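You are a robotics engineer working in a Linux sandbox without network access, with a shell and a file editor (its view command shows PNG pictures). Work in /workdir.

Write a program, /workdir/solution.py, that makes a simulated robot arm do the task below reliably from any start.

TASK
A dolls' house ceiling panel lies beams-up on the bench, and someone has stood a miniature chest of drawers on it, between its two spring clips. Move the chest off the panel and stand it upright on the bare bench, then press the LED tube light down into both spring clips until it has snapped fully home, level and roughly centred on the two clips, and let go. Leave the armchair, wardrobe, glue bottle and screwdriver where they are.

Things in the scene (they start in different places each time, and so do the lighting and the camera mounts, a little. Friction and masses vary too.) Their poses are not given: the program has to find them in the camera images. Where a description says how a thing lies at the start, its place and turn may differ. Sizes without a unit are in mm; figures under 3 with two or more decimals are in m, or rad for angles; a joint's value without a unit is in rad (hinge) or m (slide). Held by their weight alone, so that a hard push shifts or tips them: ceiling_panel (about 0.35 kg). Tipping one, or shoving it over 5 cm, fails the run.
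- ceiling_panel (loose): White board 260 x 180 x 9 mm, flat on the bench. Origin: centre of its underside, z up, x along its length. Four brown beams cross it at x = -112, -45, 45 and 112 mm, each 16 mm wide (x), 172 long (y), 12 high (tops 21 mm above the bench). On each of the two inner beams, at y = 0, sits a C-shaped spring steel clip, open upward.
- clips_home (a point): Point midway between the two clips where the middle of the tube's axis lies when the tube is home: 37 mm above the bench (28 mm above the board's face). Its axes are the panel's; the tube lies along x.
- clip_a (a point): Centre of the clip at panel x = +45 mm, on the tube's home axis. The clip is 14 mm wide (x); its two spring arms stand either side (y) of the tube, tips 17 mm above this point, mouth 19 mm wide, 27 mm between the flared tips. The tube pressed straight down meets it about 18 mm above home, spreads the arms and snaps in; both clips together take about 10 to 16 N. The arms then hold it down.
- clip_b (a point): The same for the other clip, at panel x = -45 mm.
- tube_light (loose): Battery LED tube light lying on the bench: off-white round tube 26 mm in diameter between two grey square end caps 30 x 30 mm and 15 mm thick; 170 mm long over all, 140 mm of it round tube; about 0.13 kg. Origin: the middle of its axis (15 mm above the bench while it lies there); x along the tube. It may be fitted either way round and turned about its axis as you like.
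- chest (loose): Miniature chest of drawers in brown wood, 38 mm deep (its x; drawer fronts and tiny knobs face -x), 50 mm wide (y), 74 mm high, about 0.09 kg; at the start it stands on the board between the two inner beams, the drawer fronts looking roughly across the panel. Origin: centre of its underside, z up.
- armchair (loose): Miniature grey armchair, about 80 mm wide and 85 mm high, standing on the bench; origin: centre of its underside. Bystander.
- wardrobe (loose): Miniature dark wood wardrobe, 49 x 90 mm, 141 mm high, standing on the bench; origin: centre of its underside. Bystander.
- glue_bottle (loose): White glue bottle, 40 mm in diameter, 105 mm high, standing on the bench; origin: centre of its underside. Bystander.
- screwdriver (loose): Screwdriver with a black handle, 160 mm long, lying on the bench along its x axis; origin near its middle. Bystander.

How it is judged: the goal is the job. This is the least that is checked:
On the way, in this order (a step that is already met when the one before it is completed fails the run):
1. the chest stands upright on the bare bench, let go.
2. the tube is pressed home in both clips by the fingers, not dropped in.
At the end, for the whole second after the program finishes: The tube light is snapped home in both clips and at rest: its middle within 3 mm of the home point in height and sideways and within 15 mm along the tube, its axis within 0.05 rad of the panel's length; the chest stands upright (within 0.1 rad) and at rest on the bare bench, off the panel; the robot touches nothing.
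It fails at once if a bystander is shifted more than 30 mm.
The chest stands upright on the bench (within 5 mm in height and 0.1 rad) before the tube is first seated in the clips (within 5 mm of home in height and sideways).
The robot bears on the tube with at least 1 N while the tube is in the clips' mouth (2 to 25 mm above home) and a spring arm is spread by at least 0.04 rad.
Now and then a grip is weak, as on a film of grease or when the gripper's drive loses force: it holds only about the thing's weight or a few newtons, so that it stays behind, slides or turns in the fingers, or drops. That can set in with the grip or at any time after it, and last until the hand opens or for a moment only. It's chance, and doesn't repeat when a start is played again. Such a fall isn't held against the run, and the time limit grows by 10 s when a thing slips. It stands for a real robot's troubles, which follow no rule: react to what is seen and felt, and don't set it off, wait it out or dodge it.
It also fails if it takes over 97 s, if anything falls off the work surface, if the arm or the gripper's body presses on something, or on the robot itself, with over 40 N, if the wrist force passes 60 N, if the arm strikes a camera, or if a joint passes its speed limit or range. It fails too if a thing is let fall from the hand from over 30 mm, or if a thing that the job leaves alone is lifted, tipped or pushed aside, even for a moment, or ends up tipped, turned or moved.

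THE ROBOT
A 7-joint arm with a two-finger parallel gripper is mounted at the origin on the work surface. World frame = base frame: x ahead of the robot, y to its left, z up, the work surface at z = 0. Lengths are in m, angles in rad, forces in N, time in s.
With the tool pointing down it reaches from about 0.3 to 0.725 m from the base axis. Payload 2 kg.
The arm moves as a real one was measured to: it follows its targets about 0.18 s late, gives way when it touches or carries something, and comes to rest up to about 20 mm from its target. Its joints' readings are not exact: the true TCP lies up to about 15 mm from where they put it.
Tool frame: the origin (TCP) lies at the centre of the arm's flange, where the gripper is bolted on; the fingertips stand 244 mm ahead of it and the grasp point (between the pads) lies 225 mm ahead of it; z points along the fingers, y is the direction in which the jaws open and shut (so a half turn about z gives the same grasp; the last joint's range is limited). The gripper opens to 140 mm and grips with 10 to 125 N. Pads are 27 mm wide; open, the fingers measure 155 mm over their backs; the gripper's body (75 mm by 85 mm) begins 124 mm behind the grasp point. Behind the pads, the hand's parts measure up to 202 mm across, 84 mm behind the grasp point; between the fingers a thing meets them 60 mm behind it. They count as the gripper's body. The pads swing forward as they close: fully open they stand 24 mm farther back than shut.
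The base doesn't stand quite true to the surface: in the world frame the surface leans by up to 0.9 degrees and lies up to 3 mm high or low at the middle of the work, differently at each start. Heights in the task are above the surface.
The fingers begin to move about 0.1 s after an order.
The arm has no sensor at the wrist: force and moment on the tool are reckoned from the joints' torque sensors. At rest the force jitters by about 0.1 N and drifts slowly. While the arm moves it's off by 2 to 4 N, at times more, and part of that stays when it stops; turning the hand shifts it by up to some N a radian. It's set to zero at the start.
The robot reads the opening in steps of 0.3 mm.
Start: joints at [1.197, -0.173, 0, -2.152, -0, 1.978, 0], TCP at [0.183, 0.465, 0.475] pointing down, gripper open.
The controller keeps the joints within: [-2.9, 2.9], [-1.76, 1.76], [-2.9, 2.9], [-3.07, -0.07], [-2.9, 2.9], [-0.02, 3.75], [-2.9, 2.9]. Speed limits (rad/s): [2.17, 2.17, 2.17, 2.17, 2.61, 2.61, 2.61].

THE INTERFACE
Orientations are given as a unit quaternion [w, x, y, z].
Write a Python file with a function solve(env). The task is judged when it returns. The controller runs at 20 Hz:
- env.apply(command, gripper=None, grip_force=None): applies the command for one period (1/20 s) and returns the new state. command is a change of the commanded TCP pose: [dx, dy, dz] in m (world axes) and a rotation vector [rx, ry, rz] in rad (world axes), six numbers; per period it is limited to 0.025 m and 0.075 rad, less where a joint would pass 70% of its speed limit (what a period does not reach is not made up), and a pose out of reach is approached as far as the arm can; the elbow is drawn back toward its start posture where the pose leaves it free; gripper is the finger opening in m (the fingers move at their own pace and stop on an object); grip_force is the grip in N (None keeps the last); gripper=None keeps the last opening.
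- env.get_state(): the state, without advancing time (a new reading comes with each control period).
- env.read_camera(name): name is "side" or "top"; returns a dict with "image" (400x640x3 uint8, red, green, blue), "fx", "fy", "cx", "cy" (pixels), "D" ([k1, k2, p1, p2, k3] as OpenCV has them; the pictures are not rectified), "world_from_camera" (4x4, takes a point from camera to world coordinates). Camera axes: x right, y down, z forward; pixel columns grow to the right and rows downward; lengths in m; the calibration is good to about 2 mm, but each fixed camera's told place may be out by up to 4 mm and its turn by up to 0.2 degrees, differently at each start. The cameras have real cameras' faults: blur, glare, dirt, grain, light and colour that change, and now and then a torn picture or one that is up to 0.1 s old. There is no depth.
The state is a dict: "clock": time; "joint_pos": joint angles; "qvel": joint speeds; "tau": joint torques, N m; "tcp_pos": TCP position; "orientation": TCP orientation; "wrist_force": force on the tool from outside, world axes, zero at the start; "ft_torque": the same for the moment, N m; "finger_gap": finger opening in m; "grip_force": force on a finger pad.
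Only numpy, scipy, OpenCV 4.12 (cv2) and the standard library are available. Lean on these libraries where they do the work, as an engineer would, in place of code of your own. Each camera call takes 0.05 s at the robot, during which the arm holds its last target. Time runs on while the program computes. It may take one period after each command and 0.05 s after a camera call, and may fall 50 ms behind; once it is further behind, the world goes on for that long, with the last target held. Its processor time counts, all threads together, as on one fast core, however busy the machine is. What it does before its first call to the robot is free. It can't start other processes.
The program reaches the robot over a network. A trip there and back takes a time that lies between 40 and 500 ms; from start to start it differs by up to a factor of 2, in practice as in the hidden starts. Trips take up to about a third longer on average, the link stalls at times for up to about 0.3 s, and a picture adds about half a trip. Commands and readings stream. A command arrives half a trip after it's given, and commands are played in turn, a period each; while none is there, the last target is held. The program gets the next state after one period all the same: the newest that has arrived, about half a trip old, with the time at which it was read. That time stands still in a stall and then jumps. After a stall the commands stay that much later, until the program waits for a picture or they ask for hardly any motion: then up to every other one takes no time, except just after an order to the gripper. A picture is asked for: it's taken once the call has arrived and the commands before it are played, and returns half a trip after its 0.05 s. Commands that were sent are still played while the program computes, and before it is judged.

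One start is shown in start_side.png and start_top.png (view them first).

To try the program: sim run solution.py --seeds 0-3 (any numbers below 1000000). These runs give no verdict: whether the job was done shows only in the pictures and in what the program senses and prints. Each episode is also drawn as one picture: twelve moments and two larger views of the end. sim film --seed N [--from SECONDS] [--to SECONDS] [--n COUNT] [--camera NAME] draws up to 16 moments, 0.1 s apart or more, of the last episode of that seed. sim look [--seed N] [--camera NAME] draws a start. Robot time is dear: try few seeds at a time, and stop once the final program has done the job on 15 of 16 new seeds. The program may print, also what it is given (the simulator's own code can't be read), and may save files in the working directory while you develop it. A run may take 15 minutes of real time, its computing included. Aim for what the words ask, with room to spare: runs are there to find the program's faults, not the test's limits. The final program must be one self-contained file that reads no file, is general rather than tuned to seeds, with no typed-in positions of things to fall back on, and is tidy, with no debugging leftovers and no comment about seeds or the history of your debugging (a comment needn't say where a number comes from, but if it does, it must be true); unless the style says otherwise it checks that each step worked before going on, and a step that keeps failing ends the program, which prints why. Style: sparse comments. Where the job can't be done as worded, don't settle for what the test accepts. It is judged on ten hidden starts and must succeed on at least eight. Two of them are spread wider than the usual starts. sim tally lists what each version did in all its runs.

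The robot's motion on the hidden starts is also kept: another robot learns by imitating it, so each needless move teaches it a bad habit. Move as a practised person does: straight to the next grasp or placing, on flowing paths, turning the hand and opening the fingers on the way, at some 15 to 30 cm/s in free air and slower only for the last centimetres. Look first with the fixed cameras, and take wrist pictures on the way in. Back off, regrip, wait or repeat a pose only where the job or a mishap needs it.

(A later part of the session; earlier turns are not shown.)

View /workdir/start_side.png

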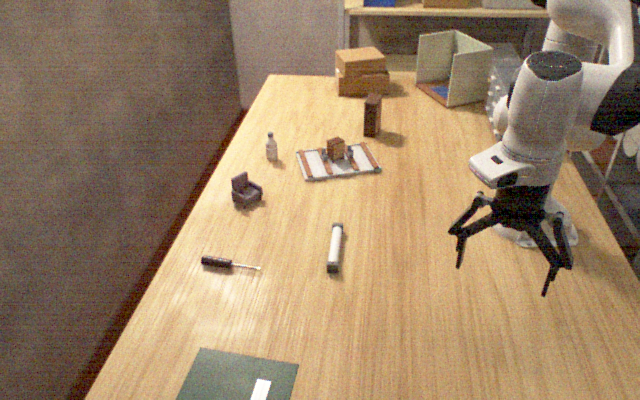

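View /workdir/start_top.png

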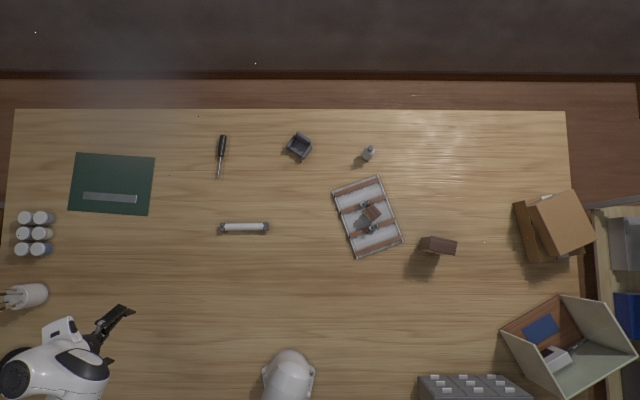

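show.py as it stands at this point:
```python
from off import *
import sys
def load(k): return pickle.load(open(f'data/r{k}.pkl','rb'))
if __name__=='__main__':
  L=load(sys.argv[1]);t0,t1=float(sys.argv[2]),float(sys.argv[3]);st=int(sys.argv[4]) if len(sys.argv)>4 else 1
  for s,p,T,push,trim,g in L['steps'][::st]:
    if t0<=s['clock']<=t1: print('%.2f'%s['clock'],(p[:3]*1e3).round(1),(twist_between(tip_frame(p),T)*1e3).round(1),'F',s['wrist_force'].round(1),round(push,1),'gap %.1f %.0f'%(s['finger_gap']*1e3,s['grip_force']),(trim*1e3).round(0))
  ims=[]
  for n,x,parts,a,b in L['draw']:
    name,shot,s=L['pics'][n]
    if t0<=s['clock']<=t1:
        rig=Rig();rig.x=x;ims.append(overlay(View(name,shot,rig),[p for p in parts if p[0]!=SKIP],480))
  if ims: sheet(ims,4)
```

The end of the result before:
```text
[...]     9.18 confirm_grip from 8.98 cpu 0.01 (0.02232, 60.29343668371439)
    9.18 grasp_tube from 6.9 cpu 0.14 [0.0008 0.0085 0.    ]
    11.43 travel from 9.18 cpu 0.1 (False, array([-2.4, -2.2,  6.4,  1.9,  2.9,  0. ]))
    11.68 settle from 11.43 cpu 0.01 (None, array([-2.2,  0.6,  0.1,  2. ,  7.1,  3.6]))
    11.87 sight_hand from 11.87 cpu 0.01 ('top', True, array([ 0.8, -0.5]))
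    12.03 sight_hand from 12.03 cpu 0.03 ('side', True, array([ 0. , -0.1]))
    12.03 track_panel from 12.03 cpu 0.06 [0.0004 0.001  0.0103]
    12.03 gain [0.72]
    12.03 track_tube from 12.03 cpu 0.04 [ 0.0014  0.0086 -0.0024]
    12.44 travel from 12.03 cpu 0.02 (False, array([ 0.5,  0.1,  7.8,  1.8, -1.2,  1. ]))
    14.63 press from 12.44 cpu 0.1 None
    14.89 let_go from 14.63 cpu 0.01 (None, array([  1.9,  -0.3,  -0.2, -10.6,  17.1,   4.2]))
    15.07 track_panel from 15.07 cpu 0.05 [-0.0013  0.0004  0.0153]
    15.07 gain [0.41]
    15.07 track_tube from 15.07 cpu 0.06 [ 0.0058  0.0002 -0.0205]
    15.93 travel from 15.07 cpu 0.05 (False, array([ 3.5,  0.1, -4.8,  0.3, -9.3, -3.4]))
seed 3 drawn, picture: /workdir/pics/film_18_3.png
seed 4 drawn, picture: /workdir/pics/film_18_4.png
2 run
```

```bash
cd /workdir; python3 show.py 40962 8.6 17 2
```

View /workdir/z.png

```text
8.68 [566.  179.7  88.2] [-16.  -22.4  12.1   8.8   1.8 -25.7] F [-0.4 -0.7 -0.5] 0.0 gap 60.0 0 [-0. -0. -0. -1. -1. -1.]
8.78 [566.7 181.9  74.4] [-11.2 -12.   22.7   8.    1.8 -11.9] F [ 0.6 -0.  -1.5] 0.0 gap 60.0 0 [-0. -0. -0. -1. -1. -1.]
8.88 [566.8 182.   55.9] [-7.8 -6.  33.1  5.6  3.1 -3.9] F [-0.2 -0.8  0.5] 0.0 gap 60.0 0 [-0. -0. -0. -1. -1. -1.]
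8.97 [566.8 182.   36.2] [-5.7 -4.  40.   4.4  2.3 -1.8] F [ 0.9 -0.4 -1.1] 0.0 gap 60.0 0 [-0. -0. -0. -1. -1. -1.]
9.07 [566.8 182.   19.7] [-3.6 -3.1 36.9  3.2  2.5 -2.3] F [-0.4 -0.8 -1.1] 0.0 gap 60.0 0 [-0. -0. -0. -1. -1. -1.]
9.17 [566.8 182.    9. ] [-2.6 -1.6 29.9  2.9  4.1 -2.4] F [ 0.3 -0.8 -1.8] 0.0 gap 60.0 0 [-0. -0. -0. -1. -0. -0.]
9.28 [566.8 182.    4.2] [-2.6 -0.  16.7  3.   7.5 -1.9] F [-0.1 -1.2 -2.8] 0.0 gap 60.0 0 [-0. -0. -0. -1. -0. -0.]
9.38 [566.8 182.    3.4] [-2.9  0.7  6.6  2.9 10.1 -1.2] F [-0.3 -1.2 -3.3] 0.0 gap 60.0 0 [-0. -0. -0. -1. -0. -0.]
9.47 [566.8 182.    3.4] [-3.1  0.7  1.8  2.5 11.1 -1. ] F [-0.2 -1.4 -1.8] 0.0 gap 60.0 0 [-0. -0. -0. -0. -0. -0.]
9.78 [566.8 182.    3.4] [-1.8  0.5  1.3  1.2  7.2 -0.9] F [ 0.2 -1.1 -1.1] 0.0 gap 39.6 0 [-0. -0. -0. -0. -0. -0.]
9.88 [566.8 182.    3.4] [-1.1  0.5  2.1  1.3  5.3 -0.8] F [ 1.  -1.  -0.1] 0.0 gap 22.0 60 [-0. -0. -0. -0. -0. -0.]
9.98 [566.8 182.    3.6] [-1.3  0.5  1.5  1.2  5.8 -0.8] F [-0.2 -1.2 -0.4] 0.0 gap 22.0 60 [-0. -0. -0. -1. -1. -0.]
10.08 [566.8 182.    7.9] [-1.3  0.5 -2.8  1.2  5.8 -0.8] F [-0.1 -1.   0.4] 0.0 gap 22.0 60 [-0. -0. -0. -1. -2. -0.]
10.18 [566.8 182.   20.9] [ -1.1   0.6 -15.3   1.1   5.   -0.6] F [ 0.3 -1.4 -2.4] 0.0 gap 22.0 60 [-0. -0. -0. -1. -2. -0.]
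10.28 [566.8 182.   42.2] [ -0.5   0.5 -31.6   0.2   5.3  -0.6] F [-0.2 -1.4 -4.7] 0.0 gap 22.0 60 [-0. -0. -0. -1. -2. -0.]
10.38 [566.7 181.8  66.5] [  1.7   0.4 -38.6  -2.8   7.2  -1. ] F [ 0.2 -1.  -5.9] 0.0 gap 22.0 60 [-0. -0. -0. -1. -2. -0.]
10.48 [566.6 179.   85.9] [  4.4   3.4 -33.8  -3.4   5.8   2.1] F [ 0.2 -0.2 -2.7] 0.0 gap 22.0 60 [-0. -0. -0. -1. -2. -0.]
10.58 [566.  170.5  96.4] [  6.1  11.5 -20.5  -1.9   0.7  13. ] F [ 1.5  1.4 -1.4] 0.0 gap 22.0 60 [-0. -0. -0. -1. -2. -0.]
10.68 [565.1 155.1  99. ] [ 6.4 21.5 -8.  -2.3 -4.7 29.2] F [ 0.3  0.  -1.9] 0.0 gap 22.0 60 [-0. -0. -0. -1. -2. -0.]
10.78 [563.6 132.9  99. ] [ 7.  32.2 -2.9 -3.7 -6.8 47.6] F [ 0.1  0.6 -0.8] 0.0 gap 22.0 60 [-0. -0. -0. -1. -2. -0.]
10.88 [561.9 105.7  99. ] [ 6.4 37.1 -3.5 -6.2 -0.4 59.1] F [-1.3  0.8 -2.6] 0.0 gap 22.0 60 [-0. -0. -0. -1. -2. -0.]
10.97 [560.1  76.8  99. ] [ 7.2 41.9 -3.6 -7.7  4.4 69.7] F [ 0.6 -0.2 -3.8] 0.0 gap 22.0 60 [-0. -0. -0. -1. -2. -0.]
11.07 [558.2  47.8  99. ] [ 8.3 42.6 -2.3 -8.1  6.4 72.2] F [ 1.3 -0.7 -3.8] 0.0 gap 22.0 60 [-0. -0. -0. -1. -2. -0.]
11.18 [556.4  18.9  99. ] [ 8.5 41.4 -1.  -7.8  6.6 69.4] F [ 0.6 -0.8 -1.9] 0.0 gap 22.0 60 [-0. -0. -0. -1. -1. -0.]
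11.28 [554.6 -10.   99. ] [ 8.1 44.  -0.2 -7.5  6.6 73.8] F [-0.4 -4.5 -3. ] 0.0 gap 24.0 28 [-0. -0. -0. -1. -1. -0.]
11.38 [552.7 -39.   99. ] [ 7.7 54.1  0.1 -6.8  6.7 88.1] F [ 0.5 -1.  -2.5] 0.0 gap 25.4 9 [-0. -0. -0. -1. -1. -0.]
11.48 [550.9 -67.9  99. ] [ 7.  60.2  0.1 -6.2  7.  92.6] F [-1.5  0.3 -3.3] 0.0 gap 21.5 65 [-0. -0. -0. -0. -1. -0.]
11.58 [549.1 -96.7  99. ] [ 6.6 63.  -0.1 -5.7  7.2 95.5] F [ 0.4 -1.4 -2.6] 0.0 gap 21.5 65 [-0. -0. -0. -0. -1. -0.]
11.68 [ 547.4 -122.9   99. ] [ 5.7 59.8  0.  -5.   6.9 91.9] F [ 0.3 -1.  -3.5] 0.0 gap 21.5 65 [-0. -0. -0. -0. -1. -0.]
11.78 [ 546.1 -143.5   99. ] [ 3.2 50.2  0.3 -3.9  5.5 79.1] F [-0.3 -1.8 -3. ] 0.0 gap 21.5 65 [-0. -0. -0. -0. -1. -0.]
11.88 [ 545.2 -157.1   99. ] [-0.4 38.8  0.6 -2.5  4.2 61.6] F [-0.1 -3.8 -2.6] 0.0 gap 21.5 65 [-0. -0. -0. -0. -1. -0.]
11.98 [ 544.8 -163.9   96.4] [-2.7 23.7  3.8 -1.9  1.3 35.4] F [-1.  -3.  -3.5] 0.0 gap 21.5 65 [-0. -0. -0. -0. -1. -0.]
12.08 [ 544.7 -165.8   85.5] [-1.4 12.9 15.3 -3.2 -2.  16.2] F [ 0.6 -2.4 -2.2] 0.0 gap 21.5 65 [-0. -0. -0. -0. -1. -0.]
12.18 [ 544.7 -165.8   70.5] [-0.7  7.4 28.9 -2.7 -2.2  5.3] F [ 1.3 -2.5  0. ] 0.0 gap 21.5 65 [-0. -0. -0. -0. -1. -0.]
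12.28 [ 544.7 -165.8   61.6] [ 0.3  5.1 28.  -1.3 -4.  -0.4] F [ 0.4 -1.  -0.8] 0.0 gap 21.5 65 [-0. -0. -0. -0. -1. -0.]
12.38 [ 544.7 -165.8   60.3] [-0.2  3.8 13.1 -1.8 -1.8 -1.1] F [ 0.6 -1.2 -2. ] 0.0 gap 21.5 65 [-0. -0. -0. -0. -1. -0.]
12.47 [ 544.7 -165.8   60.3] [-2.2  2.2  2.  -2.3  6.8 -1.9] F [-1.  -1.9 -5.4] 0.0 gap 21.5 65 [-0. -0. -0. -0. -1. -0.]
12.58 [ 544.7 -165.8   60.3] [-3.3  1.2 -0.7 -1.2 10.3 -3.9] F [ 0.  -0.2 -3.5] 0.0 gap 21.5 65 [-0. -0. -0. -0. -1. -0.]
13.09 [ 544.7 -166.1   60.7] [-0.8  1.6  0.3  2.2  5.2 -3.9] F [-0.6 -1.  -3.5] 0.0 gap 21.5 65 [-0. -0. -0. -0. -1.  0.]
13.18 [ 545.5 -168.4   63.8] [-1.5  4.  -2.8  2.2  5.2 -4.7] F [-0.7 -1.2 -3.3] 0.0 gap 21.5 65 [-0. -0. -0. -1. -2.  1.]
13.29 [ 545.6 -168.7   64.2] [-0.6  2.9 -1.8  1.8  3.5 -3.3] F [-1.3  0.3 -5.4] 0.0 gap 21.5 65 [-0. -0. -0. -1. -2.  1.]
13.39 [ 545.6 -168.7   63.7] [ 1.2  0.1  1.1  1.1  0.1 -3.7] F [ 2.2 -2.6 -2.1] 0.0 gap 21.5 65 [-0. -0. -0. -1. -2.  1.]
13.49 [ 545.6 -168.6   57. ] [ 0.9  0.7  7.4  2.3  0.8 -3.3] F [ 0.7 -1.5 -2.7] 0.0 gap 21.5 65 [-0. -0. -0. -1. -2.  1.]
13.59 [ 545.5 -168.6   48.5] [ 1.   1.5 14.4  3.  -0.2 -2.3] F [ 0.6 -2.6 -2.9] 0.0 gap 21.5 65 [-0. -0. -0. -1. -2.  1.]
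13.69 [ 545.5 -168.6   47.2] [ 1.2  1.7  7.1  1.6 -3.5 -1.8] F [ 0.2 -2.1 -1.7] 0.0 gap 21.5 65 [-0. -0. -0. -1. -2.  1.]
13.79 [ 545.5 -168.6   47.2] [-0.1  1.5  0.8  2.3  0.6 -2.5] F [-0.3 -1.7  1. ] 2.6 gap 21.5 65 [-0. -0. -0. -1. -2.  1.]
13.89 [ 545.5 -168.6   47.2] [ 0.3  1.7  1.6  2.3 -0.9 -2.2] F [ 0.3 -1.9 -1.5] 5.2 gap 21.5 65 [-0. -0. -0. -1. -2.  1.]
13.98 [ 545.5 -168.6   47.2] [ 0.2  1.7  1.3  3.  -0.7 -2.5] F [ 0.2 -1.5  0.1] 7.8 gap 21.5 65 [-0. -0. -0. -1. -2.  1.]
14.09 [ 545.5 -168.6   47.2] [ 0.1  1.7  1.1  4.  -0.5 -3.1] F [ 0.3 -1.6  1.7] 9.7 gap 21.5 65 [-0. -0. -0. -1. -2.  1.]
14.18 [ 545.5 -168.6   47.2] [-0.1  1.7  0.6  4.9  0.  -3.6] F [ 0.3 -1.1  4.6] 10.8 gap 21.5 66 [-0. -0. -0. -1. -2.  1.]
14.29 [ 545.5 -168.6   47.2] [-0.3  1.9  0.2  6.   0.4 -3.8] F [ 0.7 -1.8  5.1] 11.9 gap 21.5 66 [-0. -0. -0. -1. -2.  1.]
14.39 [ 545.5 -168.6   47.2] [-0.4  1.9  0.1  6.9  0.5 -4.1] F [ 0.8 -2.5  6.1] 13.0 gap 21.5 66 [-0. -0. -0. -1. -2.  1.]
14.49 [ 545.5 -168.6   47.2] [-0.5  2.  -0.2  7.8  0.7 -4.4] F [ 0.4 -1.8  6.8] 14.1 gap 21.5 66 [-0. -0. -0. -1. -2.  1.]
14.59 [ 545.5 -168.6   47.2] [-0.6  2.1 -0.4  8.3  1.  -4.2] F [-0.3 -2.   7.9] 15.2 gap 21.5 66 [-0. -0. -0. -1. -2.  1.]
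14.69 [ 545.5 -168.6   47.2] [-0.7  2.2 -0.7  8.7  1.4 -3.8] F [-0.1 -1.4  8. ] 16.3 gap 21.5 66 [-0. -0. -0. -1. -2.  1.]
14.79 [ 545.5 -168.6   47.2] [-0.9  2.2 -1.1  9.   2.1 -3.2] F [ 0.1 -2.7  8.8] 17.4 gap 21.5 66 [-0. -0. -0. -1. -2.  1.]
14.88 [ 545.5 -168.6   47.2] [-1.2  2.3 -1.7  9.3  3.  -2.7] F [ 0.9 -2.4 10. ] 18.5 gap 21.5 66 [-0. -0. -0. -1. -2.  1.]
14.99 [ 545.5 -168.6   47.2] [-1.7  2.3 -2.9  9.7  4.8 -2.1] F [ 0.9 -2.9  9. ] 19.6 gap 21.5 66 [-0. -0. -0. -1. -2.  1.]
15.08 [ 545.5 -168.6   47.2] [-2.6  2.3 -5.  10.1  7.7 -1.6] F [ 1.  -4.6  7.3] 20.7 gap 21.5 66 [-0. -0. -0. -1. -2.  1.]
15.19 [ 545.5 -168.6   47.2] [ -4.7   2.3 -10.   11.2  15.1  -1.2] F [ 2.  -3.1  3.1] 21.8 gap 21.5 65 [-0. -0. -0. -1. -2.  1.]
15.29 [ 545.5 -168.6   47.2] [ -9.    3.5 -18.7  14.7  29.3  -0.5] F [-6.8 -1.6 13.2] 23.6 gap 21.5 66 [-0. -0. -0. -1. -2.  1.]
15.39 [ 545.5 -168.6   47.2] [ -8.9   3.5 -18.6  15.1  29.   -0.5] F [-1.6 -2.2 10.9] 26.2 gap 21.5 66 [-0. -0. -0. -1. -2.  1.]
15.48 [ 545.5 -168.6   47.2] [ -8.9   3.5 -18.6  15.6  28.9  -0.7] F [-1.4 -2.4 11.2] 28.8 gap 21.5 66 [-0. -0. -0. -1. -2.  1.]
15.59 [ 545.5 -168.6   47.2] [ -9.    3.5 -18.6  15.9  28.8  -0.4] F [-1.6 -2.4 12.4] 31.4 gap 21.5 66 [-0. -0. -0. -1. -2.  1.]
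15.69 [ 545.5 -168.6   47.2] [ -9.    3.5 -18.7  16.2  28.9  -0.2] F [-1.2 -2.  15.4] 34.0 gap 21.5 67 [-0. -0. -0. -1. -2.  1.]
15.79 [ 536.5 -165.1   28.4] [-0.   0.  -0.  16.4 29.   0.1] F [-0.9 -2.1 18.2] 9.2 gap 21.5 67 [-0. -0. -0. -1. -2.  1.]
15.89 [ 536.5 -165.1   28.4] [-0.1  0.  -0.1 16.6 29.1  0.4] F [-1.2 -2.3 20.8] 0.0 gap 21.5 67 [-0. -0. -0. -1. -2.  1.]
15.98 [ 536.5 -165.1   28.4] [ 0.7 -0.1  0.5 15.8 24.8  0.2] F [-1.7 -2.7  3.3] 0.0 gap 21.5 66 [-0. -0. -0. -1. -2.  1.]
16.08 [ 536.5 -165.1   28.4] [ 2.4  0.   0.5 13.5 15.2  1.1] F [-0.  -2.3 -4.4] 0.0 gap 25.7 8 [-0. -0. -0. -1. -2.  1.]
16.34 [ 536.5 -165.1   28.6] [ 2.7  2.7 -1.5 14.  12.1  4.9] F [ 0.1 -1.9 -1. ] 0.0 gap 49.9 0 [-1. -0. -0. -2. -3.  1.]
16.44 [ 536.5 -165.1   33. ] [ 2.8  2.7 -5.9 13.9 11.8  5. ] F [-0.3 -1.9 -0.7] 0.0 gap 49.9 0 [-2. -0. -0. -4. -5. -0.]
16.54 [ 536.5 -165.1   46.1] [  2.6   1.  -18.    6.5   9.6   4.5] F [-1.2 -1.  -4.1] 0.0 gap 49.9 0 [-2. -0.  0. -5. -6. -0.]
16.63 [ 536.5 -165.1   67.4] [  2.5  -0.  -32.4   1.4   7.    3.9] F [-0.6 -1.5 -2.4] 0.0 gap 49.9 0 [-2. -0.  0. -5. -5. -0.]
16.73 [ 536.5 -165.1   91. ] [  1.2   0.3 -39.3   0.6   6.4   4.2] F [-1.7 -1.1 -3.8] 0.0 gap 49.9 0 [-2. -0.  0. -5. -5. -0.]
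16.83 [ 536.5 -165.1  109.2] [  1.9   0.7 -32.9   1.7   4.4   4.9] F [ 0.6 -0.6 -2.1] 0.0 gap 49.9 0 [-2. -0.  0. -5. -5. -0.]
16.94 [ 536.5 -165.1  118.2] [  3.3   0.9 -16.9   1.7  -3.    4.9] F [ 0.2 -1.2  0.3] 0.0 gap 49.9 0 [-2. -0.  0. -4. -5. -0.]
```

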